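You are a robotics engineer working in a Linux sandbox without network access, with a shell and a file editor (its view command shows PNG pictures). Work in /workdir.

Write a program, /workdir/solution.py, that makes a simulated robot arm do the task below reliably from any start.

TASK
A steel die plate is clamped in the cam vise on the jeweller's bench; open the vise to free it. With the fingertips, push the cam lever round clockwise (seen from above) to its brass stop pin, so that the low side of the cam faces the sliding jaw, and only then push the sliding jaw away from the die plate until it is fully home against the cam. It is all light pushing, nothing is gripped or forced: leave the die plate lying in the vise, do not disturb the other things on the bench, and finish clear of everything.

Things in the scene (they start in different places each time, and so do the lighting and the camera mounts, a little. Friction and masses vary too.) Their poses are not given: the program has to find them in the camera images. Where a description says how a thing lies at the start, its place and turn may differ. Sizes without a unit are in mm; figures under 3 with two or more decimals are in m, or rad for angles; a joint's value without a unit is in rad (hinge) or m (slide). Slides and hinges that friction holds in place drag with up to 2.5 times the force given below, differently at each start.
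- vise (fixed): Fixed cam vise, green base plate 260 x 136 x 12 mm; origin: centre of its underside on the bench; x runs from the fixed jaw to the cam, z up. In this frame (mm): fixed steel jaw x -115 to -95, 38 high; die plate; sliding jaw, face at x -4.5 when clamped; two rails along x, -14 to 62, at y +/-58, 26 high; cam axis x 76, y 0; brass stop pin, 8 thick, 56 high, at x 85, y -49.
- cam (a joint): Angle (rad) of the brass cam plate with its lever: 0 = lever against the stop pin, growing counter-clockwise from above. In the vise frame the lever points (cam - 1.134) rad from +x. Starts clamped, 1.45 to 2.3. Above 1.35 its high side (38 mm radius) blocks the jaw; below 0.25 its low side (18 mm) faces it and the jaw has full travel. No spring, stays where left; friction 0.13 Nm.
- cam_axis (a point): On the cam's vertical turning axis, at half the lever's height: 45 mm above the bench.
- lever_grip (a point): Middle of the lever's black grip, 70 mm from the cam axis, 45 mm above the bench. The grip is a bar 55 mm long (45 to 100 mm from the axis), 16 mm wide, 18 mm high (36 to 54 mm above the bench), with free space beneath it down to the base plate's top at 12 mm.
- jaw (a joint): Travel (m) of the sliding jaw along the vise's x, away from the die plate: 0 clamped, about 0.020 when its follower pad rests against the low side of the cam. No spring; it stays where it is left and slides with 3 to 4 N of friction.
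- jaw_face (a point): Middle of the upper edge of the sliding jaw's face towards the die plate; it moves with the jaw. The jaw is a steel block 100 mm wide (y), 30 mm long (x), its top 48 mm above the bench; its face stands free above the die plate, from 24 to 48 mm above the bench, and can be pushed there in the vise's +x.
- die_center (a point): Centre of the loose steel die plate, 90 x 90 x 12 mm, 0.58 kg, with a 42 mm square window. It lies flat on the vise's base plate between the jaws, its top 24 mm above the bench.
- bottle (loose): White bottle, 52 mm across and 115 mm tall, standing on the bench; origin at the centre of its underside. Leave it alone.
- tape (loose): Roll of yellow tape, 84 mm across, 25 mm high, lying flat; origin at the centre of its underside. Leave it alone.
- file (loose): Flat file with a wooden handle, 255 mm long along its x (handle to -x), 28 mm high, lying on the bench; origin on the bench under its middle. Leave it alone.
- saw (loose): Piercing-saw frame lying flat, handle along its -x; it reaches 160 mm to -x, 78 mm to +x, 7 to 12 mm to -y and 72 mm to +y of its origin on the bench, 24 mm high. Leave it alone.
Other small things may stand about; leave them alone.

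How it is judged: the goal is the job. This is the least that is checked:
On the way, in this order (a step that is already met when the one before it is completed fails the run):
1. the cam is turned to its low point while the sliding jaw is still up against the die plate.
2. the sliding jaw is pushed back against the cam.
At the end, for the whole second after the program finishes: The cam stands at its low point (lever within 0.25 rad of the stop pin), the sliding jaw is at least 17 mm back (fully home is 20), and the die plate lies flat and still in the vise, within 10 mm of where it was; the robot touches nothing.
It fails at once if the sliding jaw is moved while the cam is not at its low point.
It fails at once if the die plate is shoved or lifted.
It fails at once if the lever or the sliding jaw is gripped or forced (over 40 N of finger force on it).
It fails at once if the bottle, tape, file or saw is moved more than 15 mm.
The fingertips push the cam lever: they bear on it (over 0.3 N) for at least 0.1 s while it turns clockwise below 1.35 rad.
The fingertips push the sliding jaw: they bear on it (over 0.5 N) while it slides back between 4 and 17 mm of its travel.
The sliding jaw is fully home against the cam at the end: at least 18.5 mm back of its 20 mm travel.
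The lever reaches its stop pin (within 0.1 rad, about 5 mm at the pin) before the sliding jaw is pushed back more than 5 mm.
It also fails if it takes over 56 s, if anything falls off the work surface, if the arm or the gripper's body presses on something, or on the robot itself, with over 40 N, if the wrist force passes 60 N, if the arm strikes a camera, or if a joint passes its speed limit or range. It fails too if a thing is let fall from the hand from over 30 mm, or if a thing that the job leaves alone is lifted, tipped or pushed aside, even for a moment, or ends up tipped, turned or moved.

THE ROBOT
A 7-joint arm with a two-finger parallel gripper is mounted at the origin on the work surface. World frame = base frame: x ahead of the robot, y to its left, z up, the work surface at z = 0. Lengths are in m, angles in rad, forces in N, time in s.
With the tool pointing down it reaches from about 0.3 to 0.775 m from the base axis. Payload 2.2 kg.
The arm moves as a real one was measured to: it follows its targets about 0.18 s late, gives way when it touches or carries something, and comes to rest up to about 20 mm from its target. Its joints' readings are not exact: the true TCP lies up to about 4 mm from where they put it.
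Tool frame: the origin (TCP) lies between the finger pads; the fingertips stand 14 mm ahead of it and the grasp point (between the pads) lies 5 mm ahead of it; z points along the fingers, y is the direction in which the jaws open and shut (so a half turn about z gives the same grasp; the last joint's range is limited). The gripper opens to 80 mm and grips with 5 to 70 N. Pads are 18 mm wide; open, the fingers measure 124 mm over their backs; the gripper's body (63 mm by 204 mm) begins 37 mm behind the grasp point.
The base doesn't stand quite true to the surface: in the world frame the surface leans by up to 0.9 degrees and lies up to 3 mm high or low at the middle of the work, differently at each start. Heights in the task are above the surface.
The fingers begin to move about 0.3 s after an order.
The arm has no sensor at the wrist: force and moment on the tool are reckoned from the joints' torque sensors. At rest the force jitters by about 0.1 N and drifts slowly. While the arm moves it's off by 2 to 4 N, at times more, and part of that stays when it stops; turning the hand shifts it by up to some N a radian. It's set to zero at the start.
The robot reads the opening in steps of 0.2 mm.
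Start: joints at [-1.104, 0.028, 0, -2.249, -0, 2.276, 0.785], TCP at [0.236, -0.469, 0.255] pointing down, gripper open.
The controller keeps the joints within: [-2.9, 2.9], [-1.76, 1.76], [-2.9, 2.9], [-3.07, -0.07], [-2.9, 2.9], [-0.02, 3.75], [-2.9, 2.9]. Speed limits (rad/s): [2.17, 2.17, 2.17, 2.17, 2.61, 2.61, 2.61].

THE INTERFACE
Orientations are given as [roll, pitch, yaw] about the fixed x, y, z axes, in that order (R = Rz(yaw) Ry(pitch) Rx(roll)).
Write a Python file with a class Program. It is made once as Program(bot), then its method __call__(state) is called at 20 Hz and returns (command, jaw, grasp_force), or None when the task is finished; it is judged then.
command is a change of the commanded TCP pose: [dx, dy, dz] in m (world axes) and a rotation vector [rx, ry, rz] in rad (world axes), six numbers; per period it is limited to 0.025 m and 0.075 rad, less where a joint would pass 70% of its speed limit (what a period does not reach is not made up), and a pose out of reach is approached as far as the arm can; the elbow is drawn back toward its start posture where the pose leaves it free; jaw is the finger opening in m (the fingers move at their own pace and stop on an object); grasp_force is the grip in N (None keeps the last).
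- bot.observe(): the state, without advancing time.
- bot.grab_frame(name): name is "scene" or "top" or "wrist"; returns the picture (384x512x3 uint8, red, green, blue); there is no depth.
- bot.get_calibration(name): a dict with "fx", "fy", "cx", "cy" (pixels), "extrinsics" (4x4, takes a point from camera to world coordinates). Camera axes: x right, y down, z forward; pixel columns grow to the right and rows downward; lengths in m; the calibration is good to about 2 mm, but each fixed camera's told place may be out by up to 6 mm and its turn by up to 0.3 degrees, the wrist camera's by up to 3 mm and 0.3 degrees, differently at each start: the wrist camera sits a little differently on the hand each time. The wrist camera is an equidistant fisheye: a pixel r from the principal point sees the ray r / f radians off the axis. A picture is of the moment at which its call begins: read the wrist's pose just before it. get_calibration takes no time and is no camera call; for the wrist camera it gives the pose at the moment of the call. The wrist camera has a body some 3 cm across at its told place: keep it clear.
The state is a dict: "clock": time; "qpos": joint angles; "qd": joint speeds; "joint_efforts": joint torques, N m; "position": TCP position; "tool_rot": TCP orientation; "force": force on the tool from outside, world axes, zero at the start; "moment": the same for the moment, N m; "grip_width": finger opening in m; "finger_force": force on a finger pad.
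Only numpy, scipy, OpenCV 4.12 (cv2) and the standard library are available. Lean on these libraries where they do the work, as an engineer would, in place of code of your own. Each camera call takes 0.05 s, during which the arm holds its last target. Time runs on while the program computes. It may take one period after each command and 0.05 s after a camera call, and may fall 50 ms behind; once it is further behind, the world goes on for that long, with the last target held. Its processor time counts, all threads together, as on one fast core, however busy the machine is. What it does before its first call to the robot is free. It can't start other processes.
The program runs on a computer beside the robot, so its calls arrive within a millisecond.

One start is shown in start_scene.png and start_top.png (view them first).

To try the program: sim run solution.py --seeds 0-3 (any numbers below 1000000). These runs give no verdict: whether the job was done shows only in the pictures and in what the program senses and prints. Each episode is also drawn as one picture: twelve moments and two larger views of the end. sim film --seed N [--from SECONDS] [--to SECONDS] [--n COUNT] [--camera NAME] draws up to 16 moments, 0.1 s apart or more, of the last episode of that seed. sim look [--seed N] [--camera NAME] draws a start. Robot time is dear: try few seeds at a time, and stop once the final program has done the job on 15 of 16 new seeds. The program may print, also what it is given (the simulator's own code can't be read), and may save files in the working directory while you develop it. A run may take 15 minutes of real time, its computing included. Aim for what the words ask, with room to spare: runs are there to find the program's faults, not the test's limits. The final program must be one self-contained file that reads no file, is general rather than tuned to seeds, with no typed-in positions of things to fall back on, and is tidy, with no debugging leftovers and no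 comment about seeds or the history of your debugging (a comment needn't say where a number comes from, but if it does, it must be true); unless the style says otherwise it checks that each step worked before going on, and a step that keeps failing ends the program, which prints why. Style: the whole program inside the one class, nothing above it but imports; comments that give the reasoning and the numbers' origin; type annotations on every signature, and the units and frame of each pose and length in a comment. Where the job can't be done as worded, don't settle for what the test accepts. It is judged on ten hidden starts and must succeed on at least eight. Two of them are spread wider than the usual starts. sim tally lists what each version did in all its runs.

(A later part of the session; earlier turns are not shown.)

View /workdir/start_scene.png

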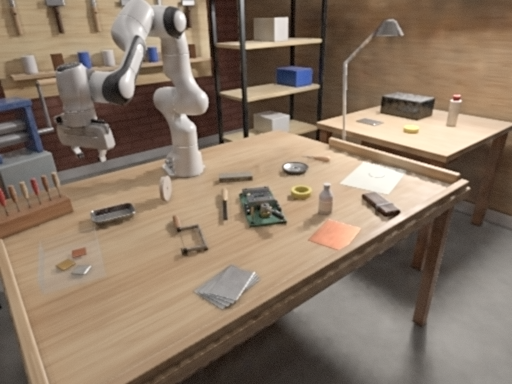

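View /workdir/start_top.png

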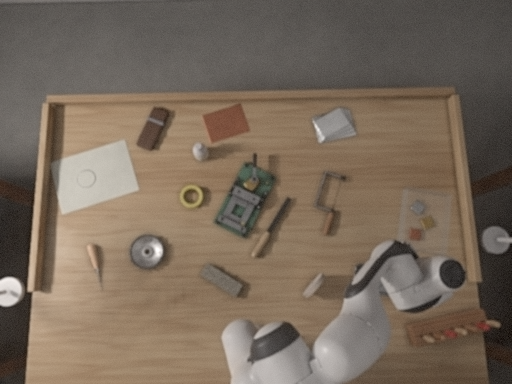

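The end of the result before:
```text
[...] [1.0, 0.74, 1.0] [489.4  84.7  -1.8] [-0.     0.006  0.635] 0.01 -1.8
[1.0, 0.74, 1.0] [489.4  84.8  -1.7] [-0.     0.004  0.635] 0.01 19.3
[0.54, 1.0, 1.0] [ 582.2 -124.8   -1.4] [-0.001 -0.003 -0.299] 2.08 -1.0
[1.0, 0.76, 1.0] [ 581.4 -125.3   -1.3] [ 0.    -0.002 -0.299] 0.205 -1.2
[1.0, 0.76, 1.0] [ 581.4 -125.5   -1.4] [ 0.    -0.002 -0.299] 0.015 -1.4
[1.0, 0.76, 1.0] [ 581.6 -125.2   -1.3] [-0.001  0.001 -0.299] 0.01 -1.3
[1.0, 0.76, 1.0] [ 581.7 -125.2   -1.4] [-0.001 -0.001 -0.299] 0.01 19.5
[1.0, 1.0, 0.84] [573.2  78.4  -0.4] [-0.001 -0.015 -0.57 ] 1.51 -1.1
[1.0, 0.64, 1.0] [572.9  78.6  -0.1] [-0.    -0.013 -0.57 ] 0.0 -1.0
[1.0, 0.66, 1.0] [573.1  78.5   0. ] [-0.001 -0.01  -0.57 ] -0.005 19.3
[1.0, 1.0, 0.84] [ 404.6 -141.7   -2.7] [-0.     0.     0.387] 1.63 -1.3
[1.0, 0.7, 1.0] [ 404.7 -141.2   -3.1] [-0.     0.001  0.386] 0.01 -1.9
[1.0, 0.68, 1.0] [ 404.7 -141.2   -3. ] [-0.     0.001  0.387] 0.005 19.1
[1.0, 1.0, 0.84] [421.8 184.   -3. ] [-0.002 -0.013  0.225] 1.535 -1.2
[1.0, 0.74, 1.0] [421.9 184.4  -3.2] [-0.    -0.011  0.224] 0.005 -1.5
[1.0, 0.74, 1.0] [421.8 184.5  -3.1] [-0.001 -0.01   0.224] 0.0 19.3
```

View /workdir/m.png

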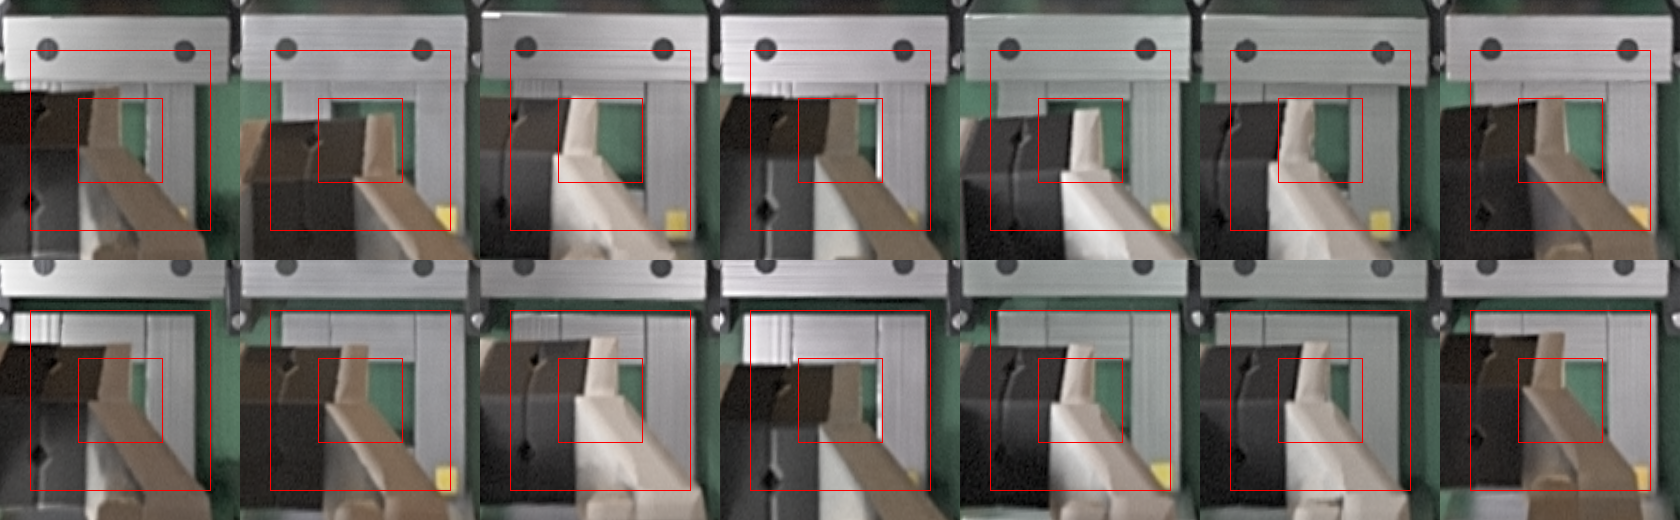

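```bash
cd /workdir; awk 'length>120' solution.py; sed -n 1,300p solution.py
```

```text
from collections import deque
from collections.abc import Callable, Generator
from itertools import chain
from typing import Any

import cv2
import numpy as np
from scipy.ndimage import map_coordinates
from scipy.optimize import least_squares
from scipy.spatial.transform import Rotation


class Program:
    """Opens the cam vise with the closed fingertips: lever to its pin, then jaw to the cam.

    The top camera finds the vise roughly. The wrist camera then measures the vise's pose,
    the cam angle and the jaw travel, before and after each push. Each push runs until the
    arm feels the part's end stop.

    Units: m, rad, N, s. World frame: the robot's base. Vise frame: origin under the middle
    of the base plate, x towards the cam, z up. A "turn" is the hand's yaw in the vise frame,
    fingers down; at turn 0 the wrist camera is on the +x side and the body lies along y.
    """

    class Failure(Exception):
        """A step cannot be done; the message says why."""

    # A motion yields one six-number command per period.
    Motion = Generator[np.ndarray, None, Any]

    PERIOD = 0.05  # s, 20 Hz
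    LAST_PUSH_START = 44.0  # s; a short push and its check take about 11 s of the 56 s allowed
    TRIES = 3

    # From the task's description; m, vise frame.
    PLATE_HALF_X, PLATE_HALF_Y, PLATE_TOP = 0.130, 0.068, 0.012
    CAM_AXIS = np.array([0.076, 0.0, 0.0])
    LEVER_AT_PIN = -1.134  # rad from +x
    GRIP_INNER, GRIP_OUTER, GRIP_HALF_WIDTH, GRIP_TOP = 0.045, 0.100, 0.008, 0.054
    JAW_FACE, JAW_LENGTH, JAW_HALF_WIDTH, JAW_TOP = -0.0045, 0.030, 0.050, 0.048
    JAW_TRAVEL = 0.020
    # The two dark bolt heads on the jaw's top, estimated from wrist pictures; m, vise frame.
    BOLT_Y, BOLT_RADIUS, BOLT_TOP = 0.030, 0.005, 0.050

    # The closed fingers; m, tool frame.
    TIP_AHEAD = 0.014  # fingertips ahead of the TCP (given)
    TIP_HALF_X = 0.009  # half the pads' 18 mm width (given)
    TIP_HALF_Y = 0.014  # half the width over both fingers' backs, from wrist pictures

    # TCP positions and heights; m, vise frame.
    # From here the wrist camera sees the whole lever, the jaw and most of the plate.
    VIEW = np.array([0.060, 0.0, 0.175])
    # The hand turns and moves across at this height or more: its body, which begins 32 mm
    # behind the TCP, then passes over the 115 mm bottle and the fingertips over the vise.
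    HOVER_Z = 0.115
    # Fingertips at 39 mm: 15 mm down the grip's side and 13 mm above the rails.
    LEVER_Z = 0.039 + TIP_AHEAD
    # Fingertips at 37 mm: 11 mm down the jaw's face and 13 mm above the die plate.
    JAW_Z = 0.037 + TIP_AHEAD
    GATE_HEIGHT = 0.026  # above LEVER_Z or JAW_Z; the fingertips are over 10 mm above the part
    # The arc's radius about the cam axis. The larger keeps the contact in the middle of the
    # grip; it shrinks where the arc would leave REACH, 20 mm inside the arm's given limit.
    LEVER_RADII = (0.062, 0.074)
    REACH = 0.755  # from the base axis
    STANDOFF = 0.017  # gap to the part while descending; camera and arm errors reach about 10 mm
    # At the lever the hand's 204 mm body lies along the vise, so that it stays over the
    # vise and away from tall things beside it. The other such turn can exceed joint 7.
    LEVER_TURN = np.pi / 2

    # Forces (N) that mean the stop is reached: 4 N above the worst friction, which is
    # 2.5 x 0.13 Nm at 60 mm for the lever and 2.5 x 4 N for the jaw.
    LEVER_STOP_FORCE, JAW_STOP_FORCE = 9.5, 14.0

    # What counts as done: inside the 0.1 rad and 18.5 mm asked for.
    CAM_DONE = 0.05  # rad
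    JAW_DONE = 0.019  # m

    def __init__(self, bot: Any) -> None:
        self.bot = bot
        self.state: dict = {}
        # Commanded TCP pose (world frame, m); the commands are changes of it.
        self.sent_position = np.zeros(3)
        self.sent_rotation = Rotation.identity()
        # Offset of the command that cancels the arm's resting error; m, world axes.
        self.trim = np.zeros(3)
        # Pose of the vise frame in the world frame; m.
        self.vise_origin = np.zeros(3)
        self.vise_rotation = Rotation.identity()
        self.script = self.run()

    def __call__(self, state: dict) -> tuple[np.ndarray, float, float] | None:
        self.state = state
        command = next(self.script, None)
        # The fingers stay shut, with a light grip, and serve as one pushing tip.
        return None if command is None else (command, 0.0, 10.0)

    # ---------------------------------------------------------------- the job

    def run(self) -> Motion:
        """The whole job; after a failure the hand rises clear and the reason is printed."""
        self.sent_position = np.array(self.state["position"])
        self.sent_rotation = Rotation.from_euler("xyz", self.state["tool_rot"])
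        try:
            yield from self.open_vise()
        except self.Failure as failure:
            print(f"Stopped: {failure}")
            above = np.array(self.state["position"])  # m, world frame
            above[2] = max(above[2], self.VIEW[2])
            yield from self.travel(above, self.sent_rotation, speed=0.1)

    def open_vise(self) -> Motion:
        """Lever first, jaw second, each repeated until a picture shows that it is home."""
        self.find_vise()
        cam, jaw = yield from self.inspect()

        tries = 0
        while cam > self.CAM_DONE:
            self.allow_try(tries, f"the lever is still {cam:.2f} rad from its pin")
            tries += 1
            yield from self.push_lever(cam)
            cam, jaw = yield from self.inspect()

        # The jaw has not been touched yet, so this reading is the zero of its travel.
        clamped, jaw, tries = jaw, 0.0, 0
        while jaw < self.JAW_DONE:
            self.allow_try(tries, f"the jaw is only {jaw * 1e3:.1f} mm back")
            tries += 1
            yield from self.push_jaw(jaw)
            cam, reading = yield from self.inspect()
            jaw = reading - clamped
            if cam > 2 * self.CAM_DONE:
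                raise self.Failure(f"the lever has left its pin by {cam:.2f} rad")
        print(f"Vise open: lever {cam:.3f} rad from its pin, jaw {jaw * 1e3:.1f} mm back.")

    def allow_try(self, tries: int, problem: str) -> None:
        """Ends the job when a step has used up its tries or the time."""
        if tries >= self.TRIES:
            raise self.Failure(f"{problem} after {tries} pushes")
        if self.state["clock"] > self.LAST_PUSH_START:
            raise self.Failure(f"{problem} and there is no time for another push")

    def push_lever(self, cam: float) -> Motion:
        """Pushes the lever from the angle cam (rad) clockwise to its pin."""
        axis_distance = np.linalg.norm(self.to_world(self.CAM_AXIS)[:2])  # m from the base axis
        radius = np.clip(self.REACH - axis_distance, *self.LEVER_RADII)  # m

        # The path is an arc about the cam axis; s (m) runs clockwise from the vise's +x.
        def path(s: float) -> np.ndarray:
            angle = -s / radius
            return self.CAM_AXIS + [radius * np.cos(angle), radius * np.sin(angle), self.LEVER_Z]

        def progress(point: np.ndarray) -> float:
            x, y, _ = point - self.CAM_AXIS
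            return -radius * np.arctan2(y, x)

        # Where on the arc the fingers' nearest corner is `gap` (m) from the grip's side.
        def behind(cam_angle: float, gap: float) -> float:
            lever = cam_angle + self.LEVER_AT_PIN
            skew = lever - self.LEVER_TURN
            corner = self.TIP_HALF_X * abs(np.sin(skew)) + self.TIP_HALF_Y * abs(np.cos(skew))
            return -radius * (lever + np.arcsin((self.GRIP_HALF_WIDTH + corner + gap) / radius))

        start, end = behind(cam, self.STANDOFF), behind(0.0, 0.0)
        yield from self.stroke(path, progress, start, end, self.LEVER_TURN, self.LEVER_STOP_FORCE)

    def push_jaw(self, jaw: float) -> Motion:
        """Pushes the middle of the jaw's face, now jaw (m) back, home with the pads' flat side."""

        # The path is the vise's centre line; s (m) is the TCP's x in the vise frame.
        def path(s: float) -> np.ndarray:
            return np.array([s, 0.0, self.JAW_Z])

        def progress(point: np.ndarray) -> float:
            return point[0]

        touch = self.JAW_FACE - self.TIP_HALF_X  # m along the path, at the clamped jaw
        start, end = touch + jaw - self.STANDOFF, touch + self.JAW_TRAVEL
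        yield from self.stroke(path, progress, start, end, 0.0, self.JAW_STOP_FORCE)

    # ---------------------------------------------------------------- motion

    def stroke(
        self,
        path: Callable[[float], np.ndarray],
        progress: Callable[[np.ndarray], float],
        start: float,
        end: float,
        turn: float,
        stop_force: float,
    ) -> Motion:
        """Comes down behind a part, pushes it to its stop, backs off and rises.

        path maps a distance s (m) to a TCP position (m, vise frame) and progress maps back.
        start is clear of the part, end is where the stop is expected, and stop_force (N)
        is more than the part's friction.
        """
        hand = self.hand_rotation(turn)
        x, y, z = path(start)
        yield from self.travel(self.to_world(np.array([x, y, self.HOVER_Z])), hand, speed=0.12)
        yield from self.hold(0.3)
        if (yield from self.descend(self.to_world(np.array([x, y, z])))):
            yield from self.push(path, progress, end, stop_force)
            # Let go backwards and upwards: the arm sags when it reverses.
            released = path(progress(self.tcp()) - 0.016) + [0.0, 0.0, 0.008]  # m, vise frame
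            yield from self.travel(self.to_world(released), hand, speed=0.06)
            yield from self.hold(0.15)
        else:
            print("The fingers met something on the way down; looking again.")
        above = self.sent_position - self.trim  # m, world frame
        above[2] = self.vise_origin[2] + self.HOVER_Z
        self.trim = np.zeros(3)
        yield from self.travel(above, hand, speed=0.08)
        yield from self.hold(0.2)

    def descend(self, goal: np.ndarray) -> Motion:
        """Lowers the TCP straight down to goal (m, world frame); False if it meets something."""
        # Where the arm rests depends on the way its joints last moved. So its error is
        # measured on the way down, still above the part, and taken off once. An integrator
        # would wind up against the joints' friction and overshoot.
        gate = goal + [0.0, 0.0, self.GATE_HEIGHT]
        if not (yield from self.lower(gate, speed=0.05)):
            return False
        self.trim = np.clip(gate - self.state["position"], -0.02, 0.02)  # it rests up to 20 mm off
        yield from self.travel(gate, self.sent_rotation, speed=0.03)
        yield from self.hold(0.2)
        return (yield from self.lower(goal, speed=0.025))

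    def lower(self, goal: np.ndarray, speed: float) -> Motion:
        """As travel, then waits for the arm; gives up at a touch and returns False."""
        lift_at_rest = self.state["force"][2]  # N
        for command in chain(self.travel(goal, self.sent_rotation, speed), self.hold(0.4)):
            yield command
            # The wrist reading errs by 2 to 4 N in motion, so it only backs up the pads'.
            if self.contact_force() > 0.5 or self.state["force"][2] - lift_at_rest > 10.0:
                return False
        return True

    def push(
        self,
        path: Callable[[float], np.ndarray],
        progress: Callable[[np.ndarray], float],
        end: float,
        stop_force: float,
    ) -> Motion:
        """Leads the compliant arm along the path until it meets the stop; see stroke."""
        force_at_rest = np.array(self.state["force"])  # N, world axes
        target = progress(self.tcp())  # m along the path
        recent: deque = deque(maxlen=5)  # m along the path, over the last 0.2 s
        while True:
            s = progress(self.tcp())
            recent.append(s)
            stalled = s - recent[0] < 0.0005
            # The stop can be felt up to about 8 mm before or after where it is expected.
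            if stalled and self.contact_force() > stop_force and s > end - 0.014:
                return
            # Jammed or missed: leave well short of the 40 N allowed; the next picture tells.
            load = max(self.contact_force(), np.linalg.norm(self.state["force"] - force_at_rest))
            if load > 25.0 or target - s > 0.060 or s > end + 0.014:
                return
            # The arm yields about 2 mm per N, so creeping at 14 mm/s loads the stop at 7 N/s.
            target += self.PERIOD * np.interp(end - s, [0.018, 0.040], [0.014, 0.045])
            on_path = self.to_world(path(s))
            ahead = self.to_world(path(s + 1e-4)) - on_path
            ahead /= np.linalg.norm(ahead)
            # Steer back towards the path; a gain below 1 is stable despite the arm's lag.
            steer = 0.6 * (on_path - self.state["position"])
            yield self.command(on_path + steer + (target - s) * ahead, self.sent_rotation)

    def travel(self, goal: np.ndarray, hand: Rotation, speed: float) -> Motion:
        """Moves the TCP straight to goal (m, world frame) at a mean speed (m/s), turning to hand."""
        origin, hand_before = self.sent_position - self.trim, self.sent_rotation
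        swing = (hand * hand_before.inv()).as_rotvec()
        # A mean 0.85 rad/s peaks at 0.064 rad per period, inside the 0.075 rad allowed.
        duration = max(np.linalg.norm(goal - origin) / speed, np.linalg.norm(swing) / 0.85, 0.3)
        count = int(np.ceil(duration / self.PERIOD))
        for share in np.arange(1, count + 1) / count:
            share = share * share * (3 - 2 * share)  # smooth start and stop
            yield self.command(origin + share * (goal - origin), Rotation.from_rotvec(share * swing) * hand_before)

    def hold(self, duration: float) -> Motion:
        """Keeps the last target for duration (s)."""
        for _ in range(round(duration / self.PERIOD)):
            yield np.zeros(6)

    def command(self, point: np.ndarray, hand: Rotation) -> np.ndarray:
        """The change of commanded pose that aims the TCP at point (m, world frame)."""
        position = point + self.trim
        change = np.r_[position - self.sent_position, (hand * self.sent_rotation.inv()).as_rotvec()]
        self.sent_position, self.sent_rotation = position, hand
        return change

    def contact_force(self) -> float:
        """Force (N) on the closed fingertips; the pad reading is half of what the wrist feels."""
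        return 2 * self.state["finger_force"]

    def hand_rotation(self, turn: float) -> Rotation:
        """The tool's orientation in the world frame: fingers down, at turn (rad) to the vise."""
        return self.vise_rotation * Rotation.from_euler("xyz", [np.pi, 0.0, turn])

    def to_world(self, points: np.ndarray) -> np.ndarray:
```

```bash
cd /workdir; python3 - <<'E'
s=open('solution.py').read()
s=s.replace("""so that it stays over the
    # vise and away from tall things beside it. The other such turn can exceed joint 7.""","""which keeps it away from tall
    # things beside the vise. The opposite turn would too, but can exceed joint 7's range.""")
open('solution.py','w').write(s)
E
sim run solution.py --seeds 2000-2015 | grep -v drawn; ls pics | grep _20
```

```text
seed 2000: ran (30.85 s)
  peaks (forces smoothed over 0.04 s; joint_speed as a share of its limit): {'wrist_N': 15.56, 'joint_speed': 0.49}
  printed:
    Vise open: lever 0.015 rad from its pin, jaw 21.0 mm back.
seed 2001: ran (31.15 s)
  peaks (forces smoothed over 0.04 s; joint_speed as a share of its limit): {'wrist_N': 15.37, 'joint_speed': 0.47}
  printed:
    Vise open: lever 0.010 rad from its pin, jaw 21.1 mm back.
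seed 2002: ran (31.9 s)
  peaks (forces smoothed over 0.04 s; joint_speed as a share of its limit): {'wrist_N': 15.55, 'joint_speed': 0.5}
  printed:
    Vise open: lever 0.010 rad from its pin, jaw 20.9 mm back.
seed 2003: ran (30.7 s)
  peaks (forces smoothed over 0.04 s; joint_speed as a share of its limit): {'wrist_N': 15.62, 'joint_speed': 0.5}
  printed:
    Vise open: lever 0.005 rad from its pin, jaw 20.8 mm back.
seed 2004: ran (30.9 s)
  peaks (forces smoothed over 0.04 s; joint_speed as a share of its limit): {'wrist_N': 15.76, 'joint_speed': 0.48}
  printed:
    Vise open: lever 0.005 rad from its pin, jaw 20.9 mm back.
seed 2005: ran (30.95 s)
  peaks (forces smoothed over 0.04 s; joint_speed as a share of its limit): {'wrist_N': 15.17, 'joint_speed': 0.46}
  printed:
    Vise open: lever 0.005 rad from its pin, jaw 20.6 mm back.
seed 2006: ran (32.25 s)
  peaks (forces smoothed over 0.04 s; joint_speed as a share of its limit): {'wrist_N': 15.94, 'joint_speed': 0.51}
  printed:
    Vise open: lever 0.005 rad from its pin, jaw 20.6 mm back.
seed 2007: ran (31.15 s)
  peaks (forces smoothed over 0.04 s; joint_speed as a share of its limit): {'wrist_N': 15.52, 'joint_speed': 0.47}
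  printed:
    Vise open: lever 0.005 rad from its pin, jaw 20.8 mm back.
seed 2008: ran (30.6 s)
  peaks (forces smoothed over 0.04 s; joint_speed as a share of its limit): {'wrist_N': 15.49, 'joint_speed': 0.5}
  printed:
    Vise open: lever 0.005 rad from its pin, jaw 20.7 mm back.
seed 2009: ran (31.8 s)
  peaks (forces smoothed over 0.04 s; joint_speed as a share of its limit): {'wrist_N': 15.59, 'joint_speed': 0.5}
  printed:
    Vise open: lever 0.005 rad from its pin, jaw 20.7 mm back.
seed 2010: ran (31.3 s)
  peaks (forces smoothed over 0.04 s; joint_speed as a share of its limit): {'wrist_N': 15.34, 'joint_speed': 0.49}
  printed:
    Vise open: lever 0.000 rad from its pin, jaw 20.6 mm back.
seed 2011: ran (29.6 s)
  peaks (forces smoothed over 0.04 s; joint_speed as a share of its limit): {'wrist_N': 15.67, 'joint_speed': 0.51}
  printed:
    Vise open: lever 0.010 rad from its pin, jaw 20.6 mm back.
seed 2012: ran (30.3 s)
  peaks (forces smoothed over 0.04 s; joint_speed as a share of its limit): {'wrist_N': 15.97, 'joint_speed': 0.5}
  printed:
    Vise open: lever 0.010 rad from its pin, jaw 20.9 mm back.
seed 2013: ran (30.55 s)
  peaks (forces smoothed over 0.04 s; joint_speed as a share of its limit): {'wrist_N': 15.54, 'joint_speed': 0.47}
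  printed:
    Vise open: lever 0.010 rad from its pin, jaw 21.0 mm back.
seed 2014: ran (31.25 s)
  peaks (forces smoothed over 0.04 s; joint_speed as a share of its limit): {'wrist_N': 15.21, 'joint_speed': 0.49}
  printed:
    Vise open: lever 0.005 rad from its pin, jaw 20.5 mm back.
seed 2015: ran (30.85 s)
  peaks (forces smoothed over 0.04 s; joint_speed as a share of its limit): {'wrist_N': 15.49, 'joint_speed': 0.47}
  printed:
    Vise open: lever 0.010 rad from its pin, jaw 20.8 mm back.
16 run
film_37_2000.png
film_37_2001.png
film_37_2002.png
film_37_2003.png
film_37_2004.png
film_37_2005.png
film_37_2006.png
film_37_2007.png
film_37_2008.png
film_37_2009.png
film_37_2010.png
film_37_2011.png
film_37_2012.png
film_37_2013.png
film_37_2014.png
film_37_2015.png
film_8_20.png
look_20.png
```

```bash
cd /workdir; for s in $(seq 2000 2015); do f=$(sim look --seed $s --camera top | awk '{print $2}'); cp $f looks/s$s.png; done; python3 -c "
import cv2,numpy as np
W=[];D=[]
for s in range(2000,2016):
  f=cv2.imread(f'pics/film_37_{s}.png'); W.append(cv2.resize(f[675:1035,:600],(450,270),interpolation=cv2.INTER_AREA))
  e=cv2.resize(f[675:,600:],(512,384),interpolation=cv2.INTER_AREA); a=cv2.imread(f'looks/s{s}.png')
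  g=lambda i:cv2.cvtColor(i,cv2.COLOR_BGR2GRAY)
  D.append(cv2.resize(np.dstack([g(e),g(e),g(a)])[70:310,60:460],(450,270)))
for n,I in(('m0',W),('m1',D)): cv2.imwrite(n+'.png',np.vstack([np.hstack(I[i:i+4]) for i in range(0,16,4)]))
"; sim tally
```

View /workdir/m0.png

View /workdir/m1.png

```text
version 1, explore.py: 2 runs, on seeds 1-2; peak wrist force 0 N, highest fall 0 mm, largest shift of a thing to be left alone 0 mm
version 2, explore.py: 2 runs, on seeds 1-2; peak wrist force 1 N, highest fall 0 mm, largest shift of a thing to be left alone 0 mm
version 3, dev.py: 2 runs, on seeds 1-2; peak wrist force 21 N, highest fall 0 mm, largest shift of a thing to be left alone 0 mm
version 4, dev.py: 3 runs, on seeds 20-21,41; peak wrist force 16 N, highest fall 0 mm, largest shift of a thing to be left alone 0 mm
version 5, fault.py: 1 runs, on seeds 6; peak wrist force 15 N, highest fall 0 mm, largest shift of a thing to be left alone 0 mm
version 6, dev.py: 3 runs, on seeds 12,28,44; peak wrist force 16 N, highest fall 0 mm, largest shift of a thing to be left alone 0 mm
version 7, solution.py: 8 runs, on seeds 1000-1007; peak wrist force 16 N, highest fall 0 mm, largest shift of a thing to be left alone 0 mm
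version 8, solution.py as it stands: 16 runs, on seeds 2000-2015; peak wrist force 16 N, highest fall 0 mm, largest shift of a thing to be left alone 0 mm
```

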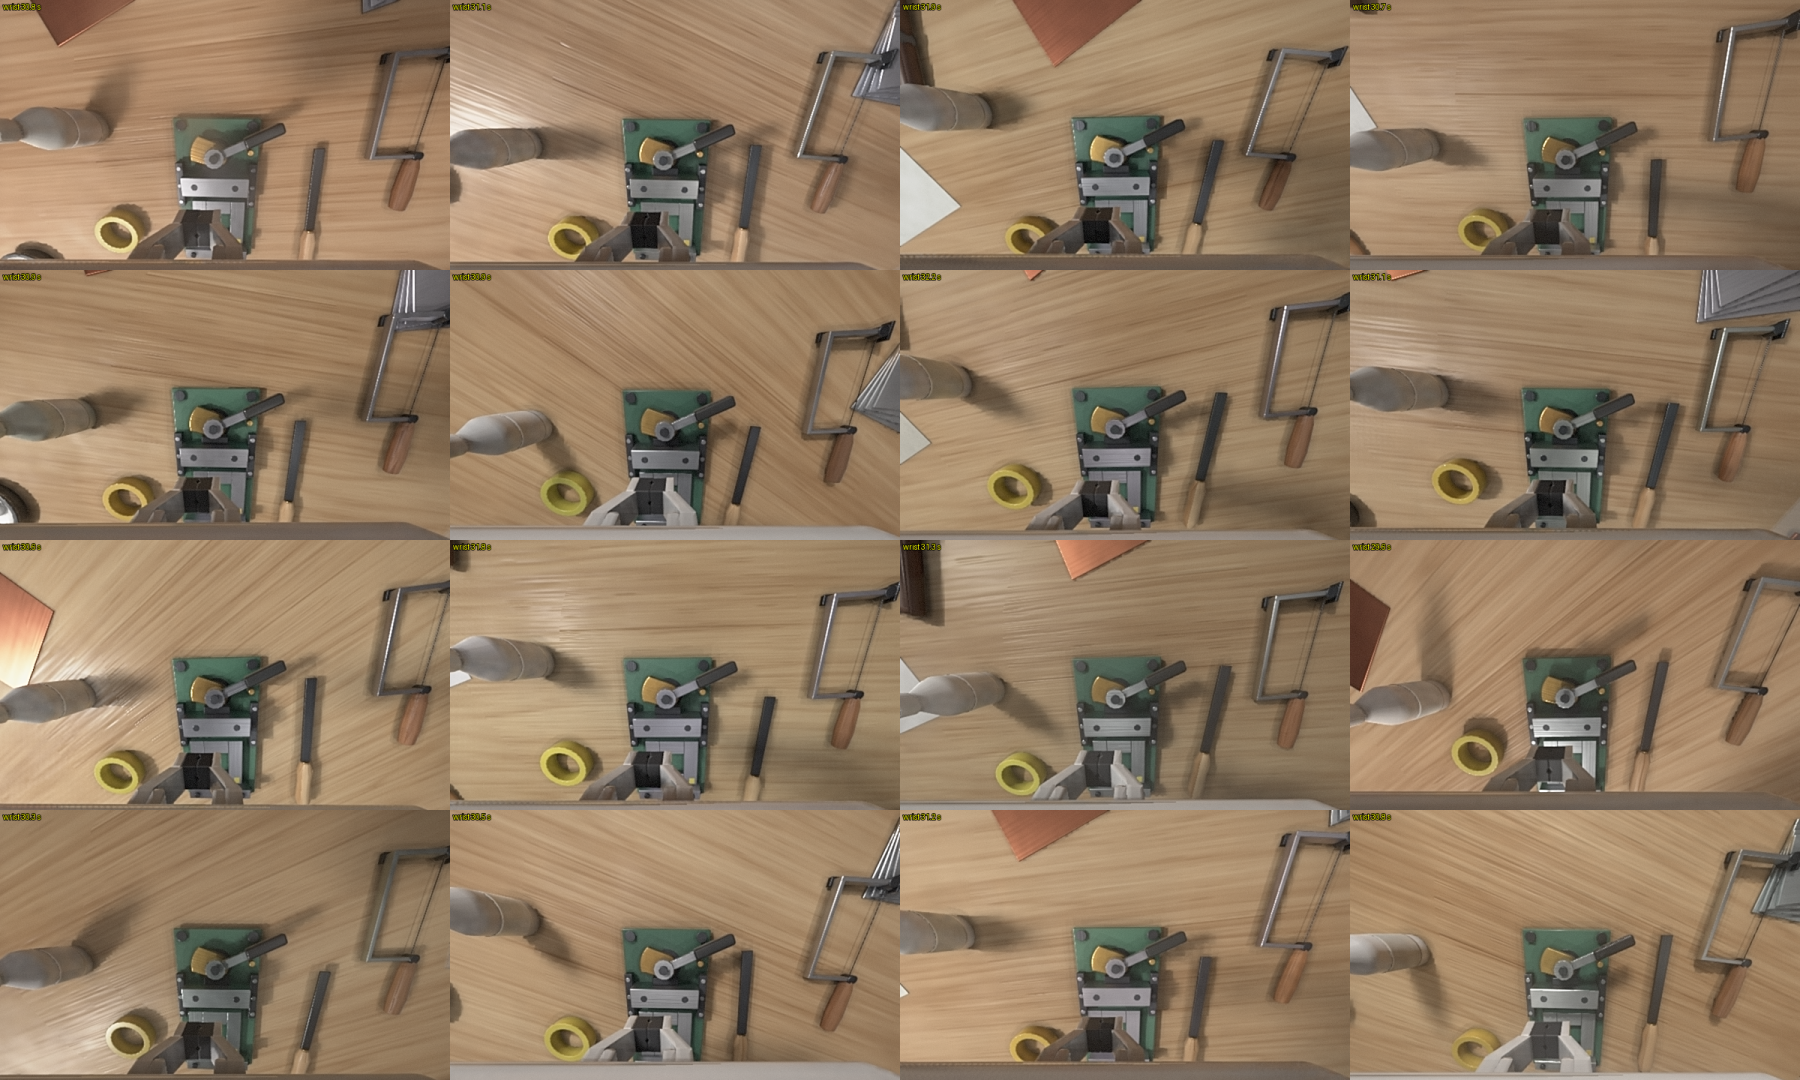

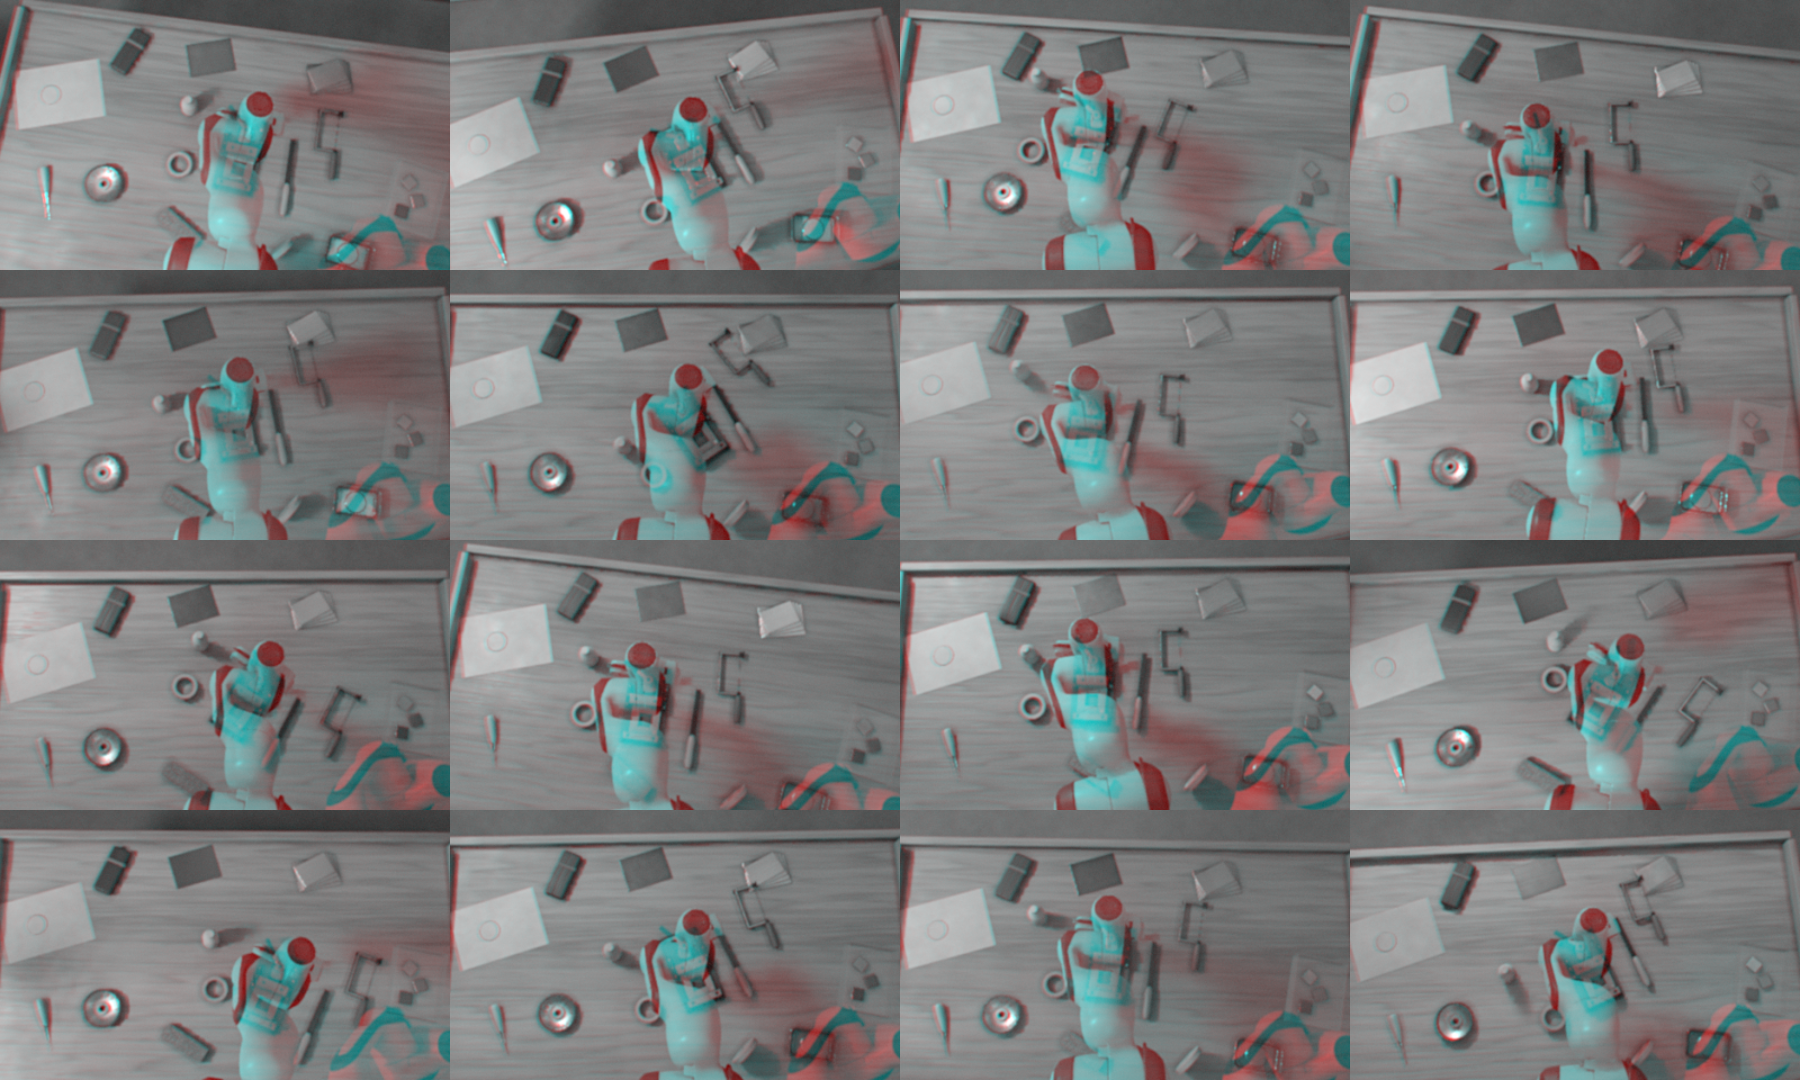

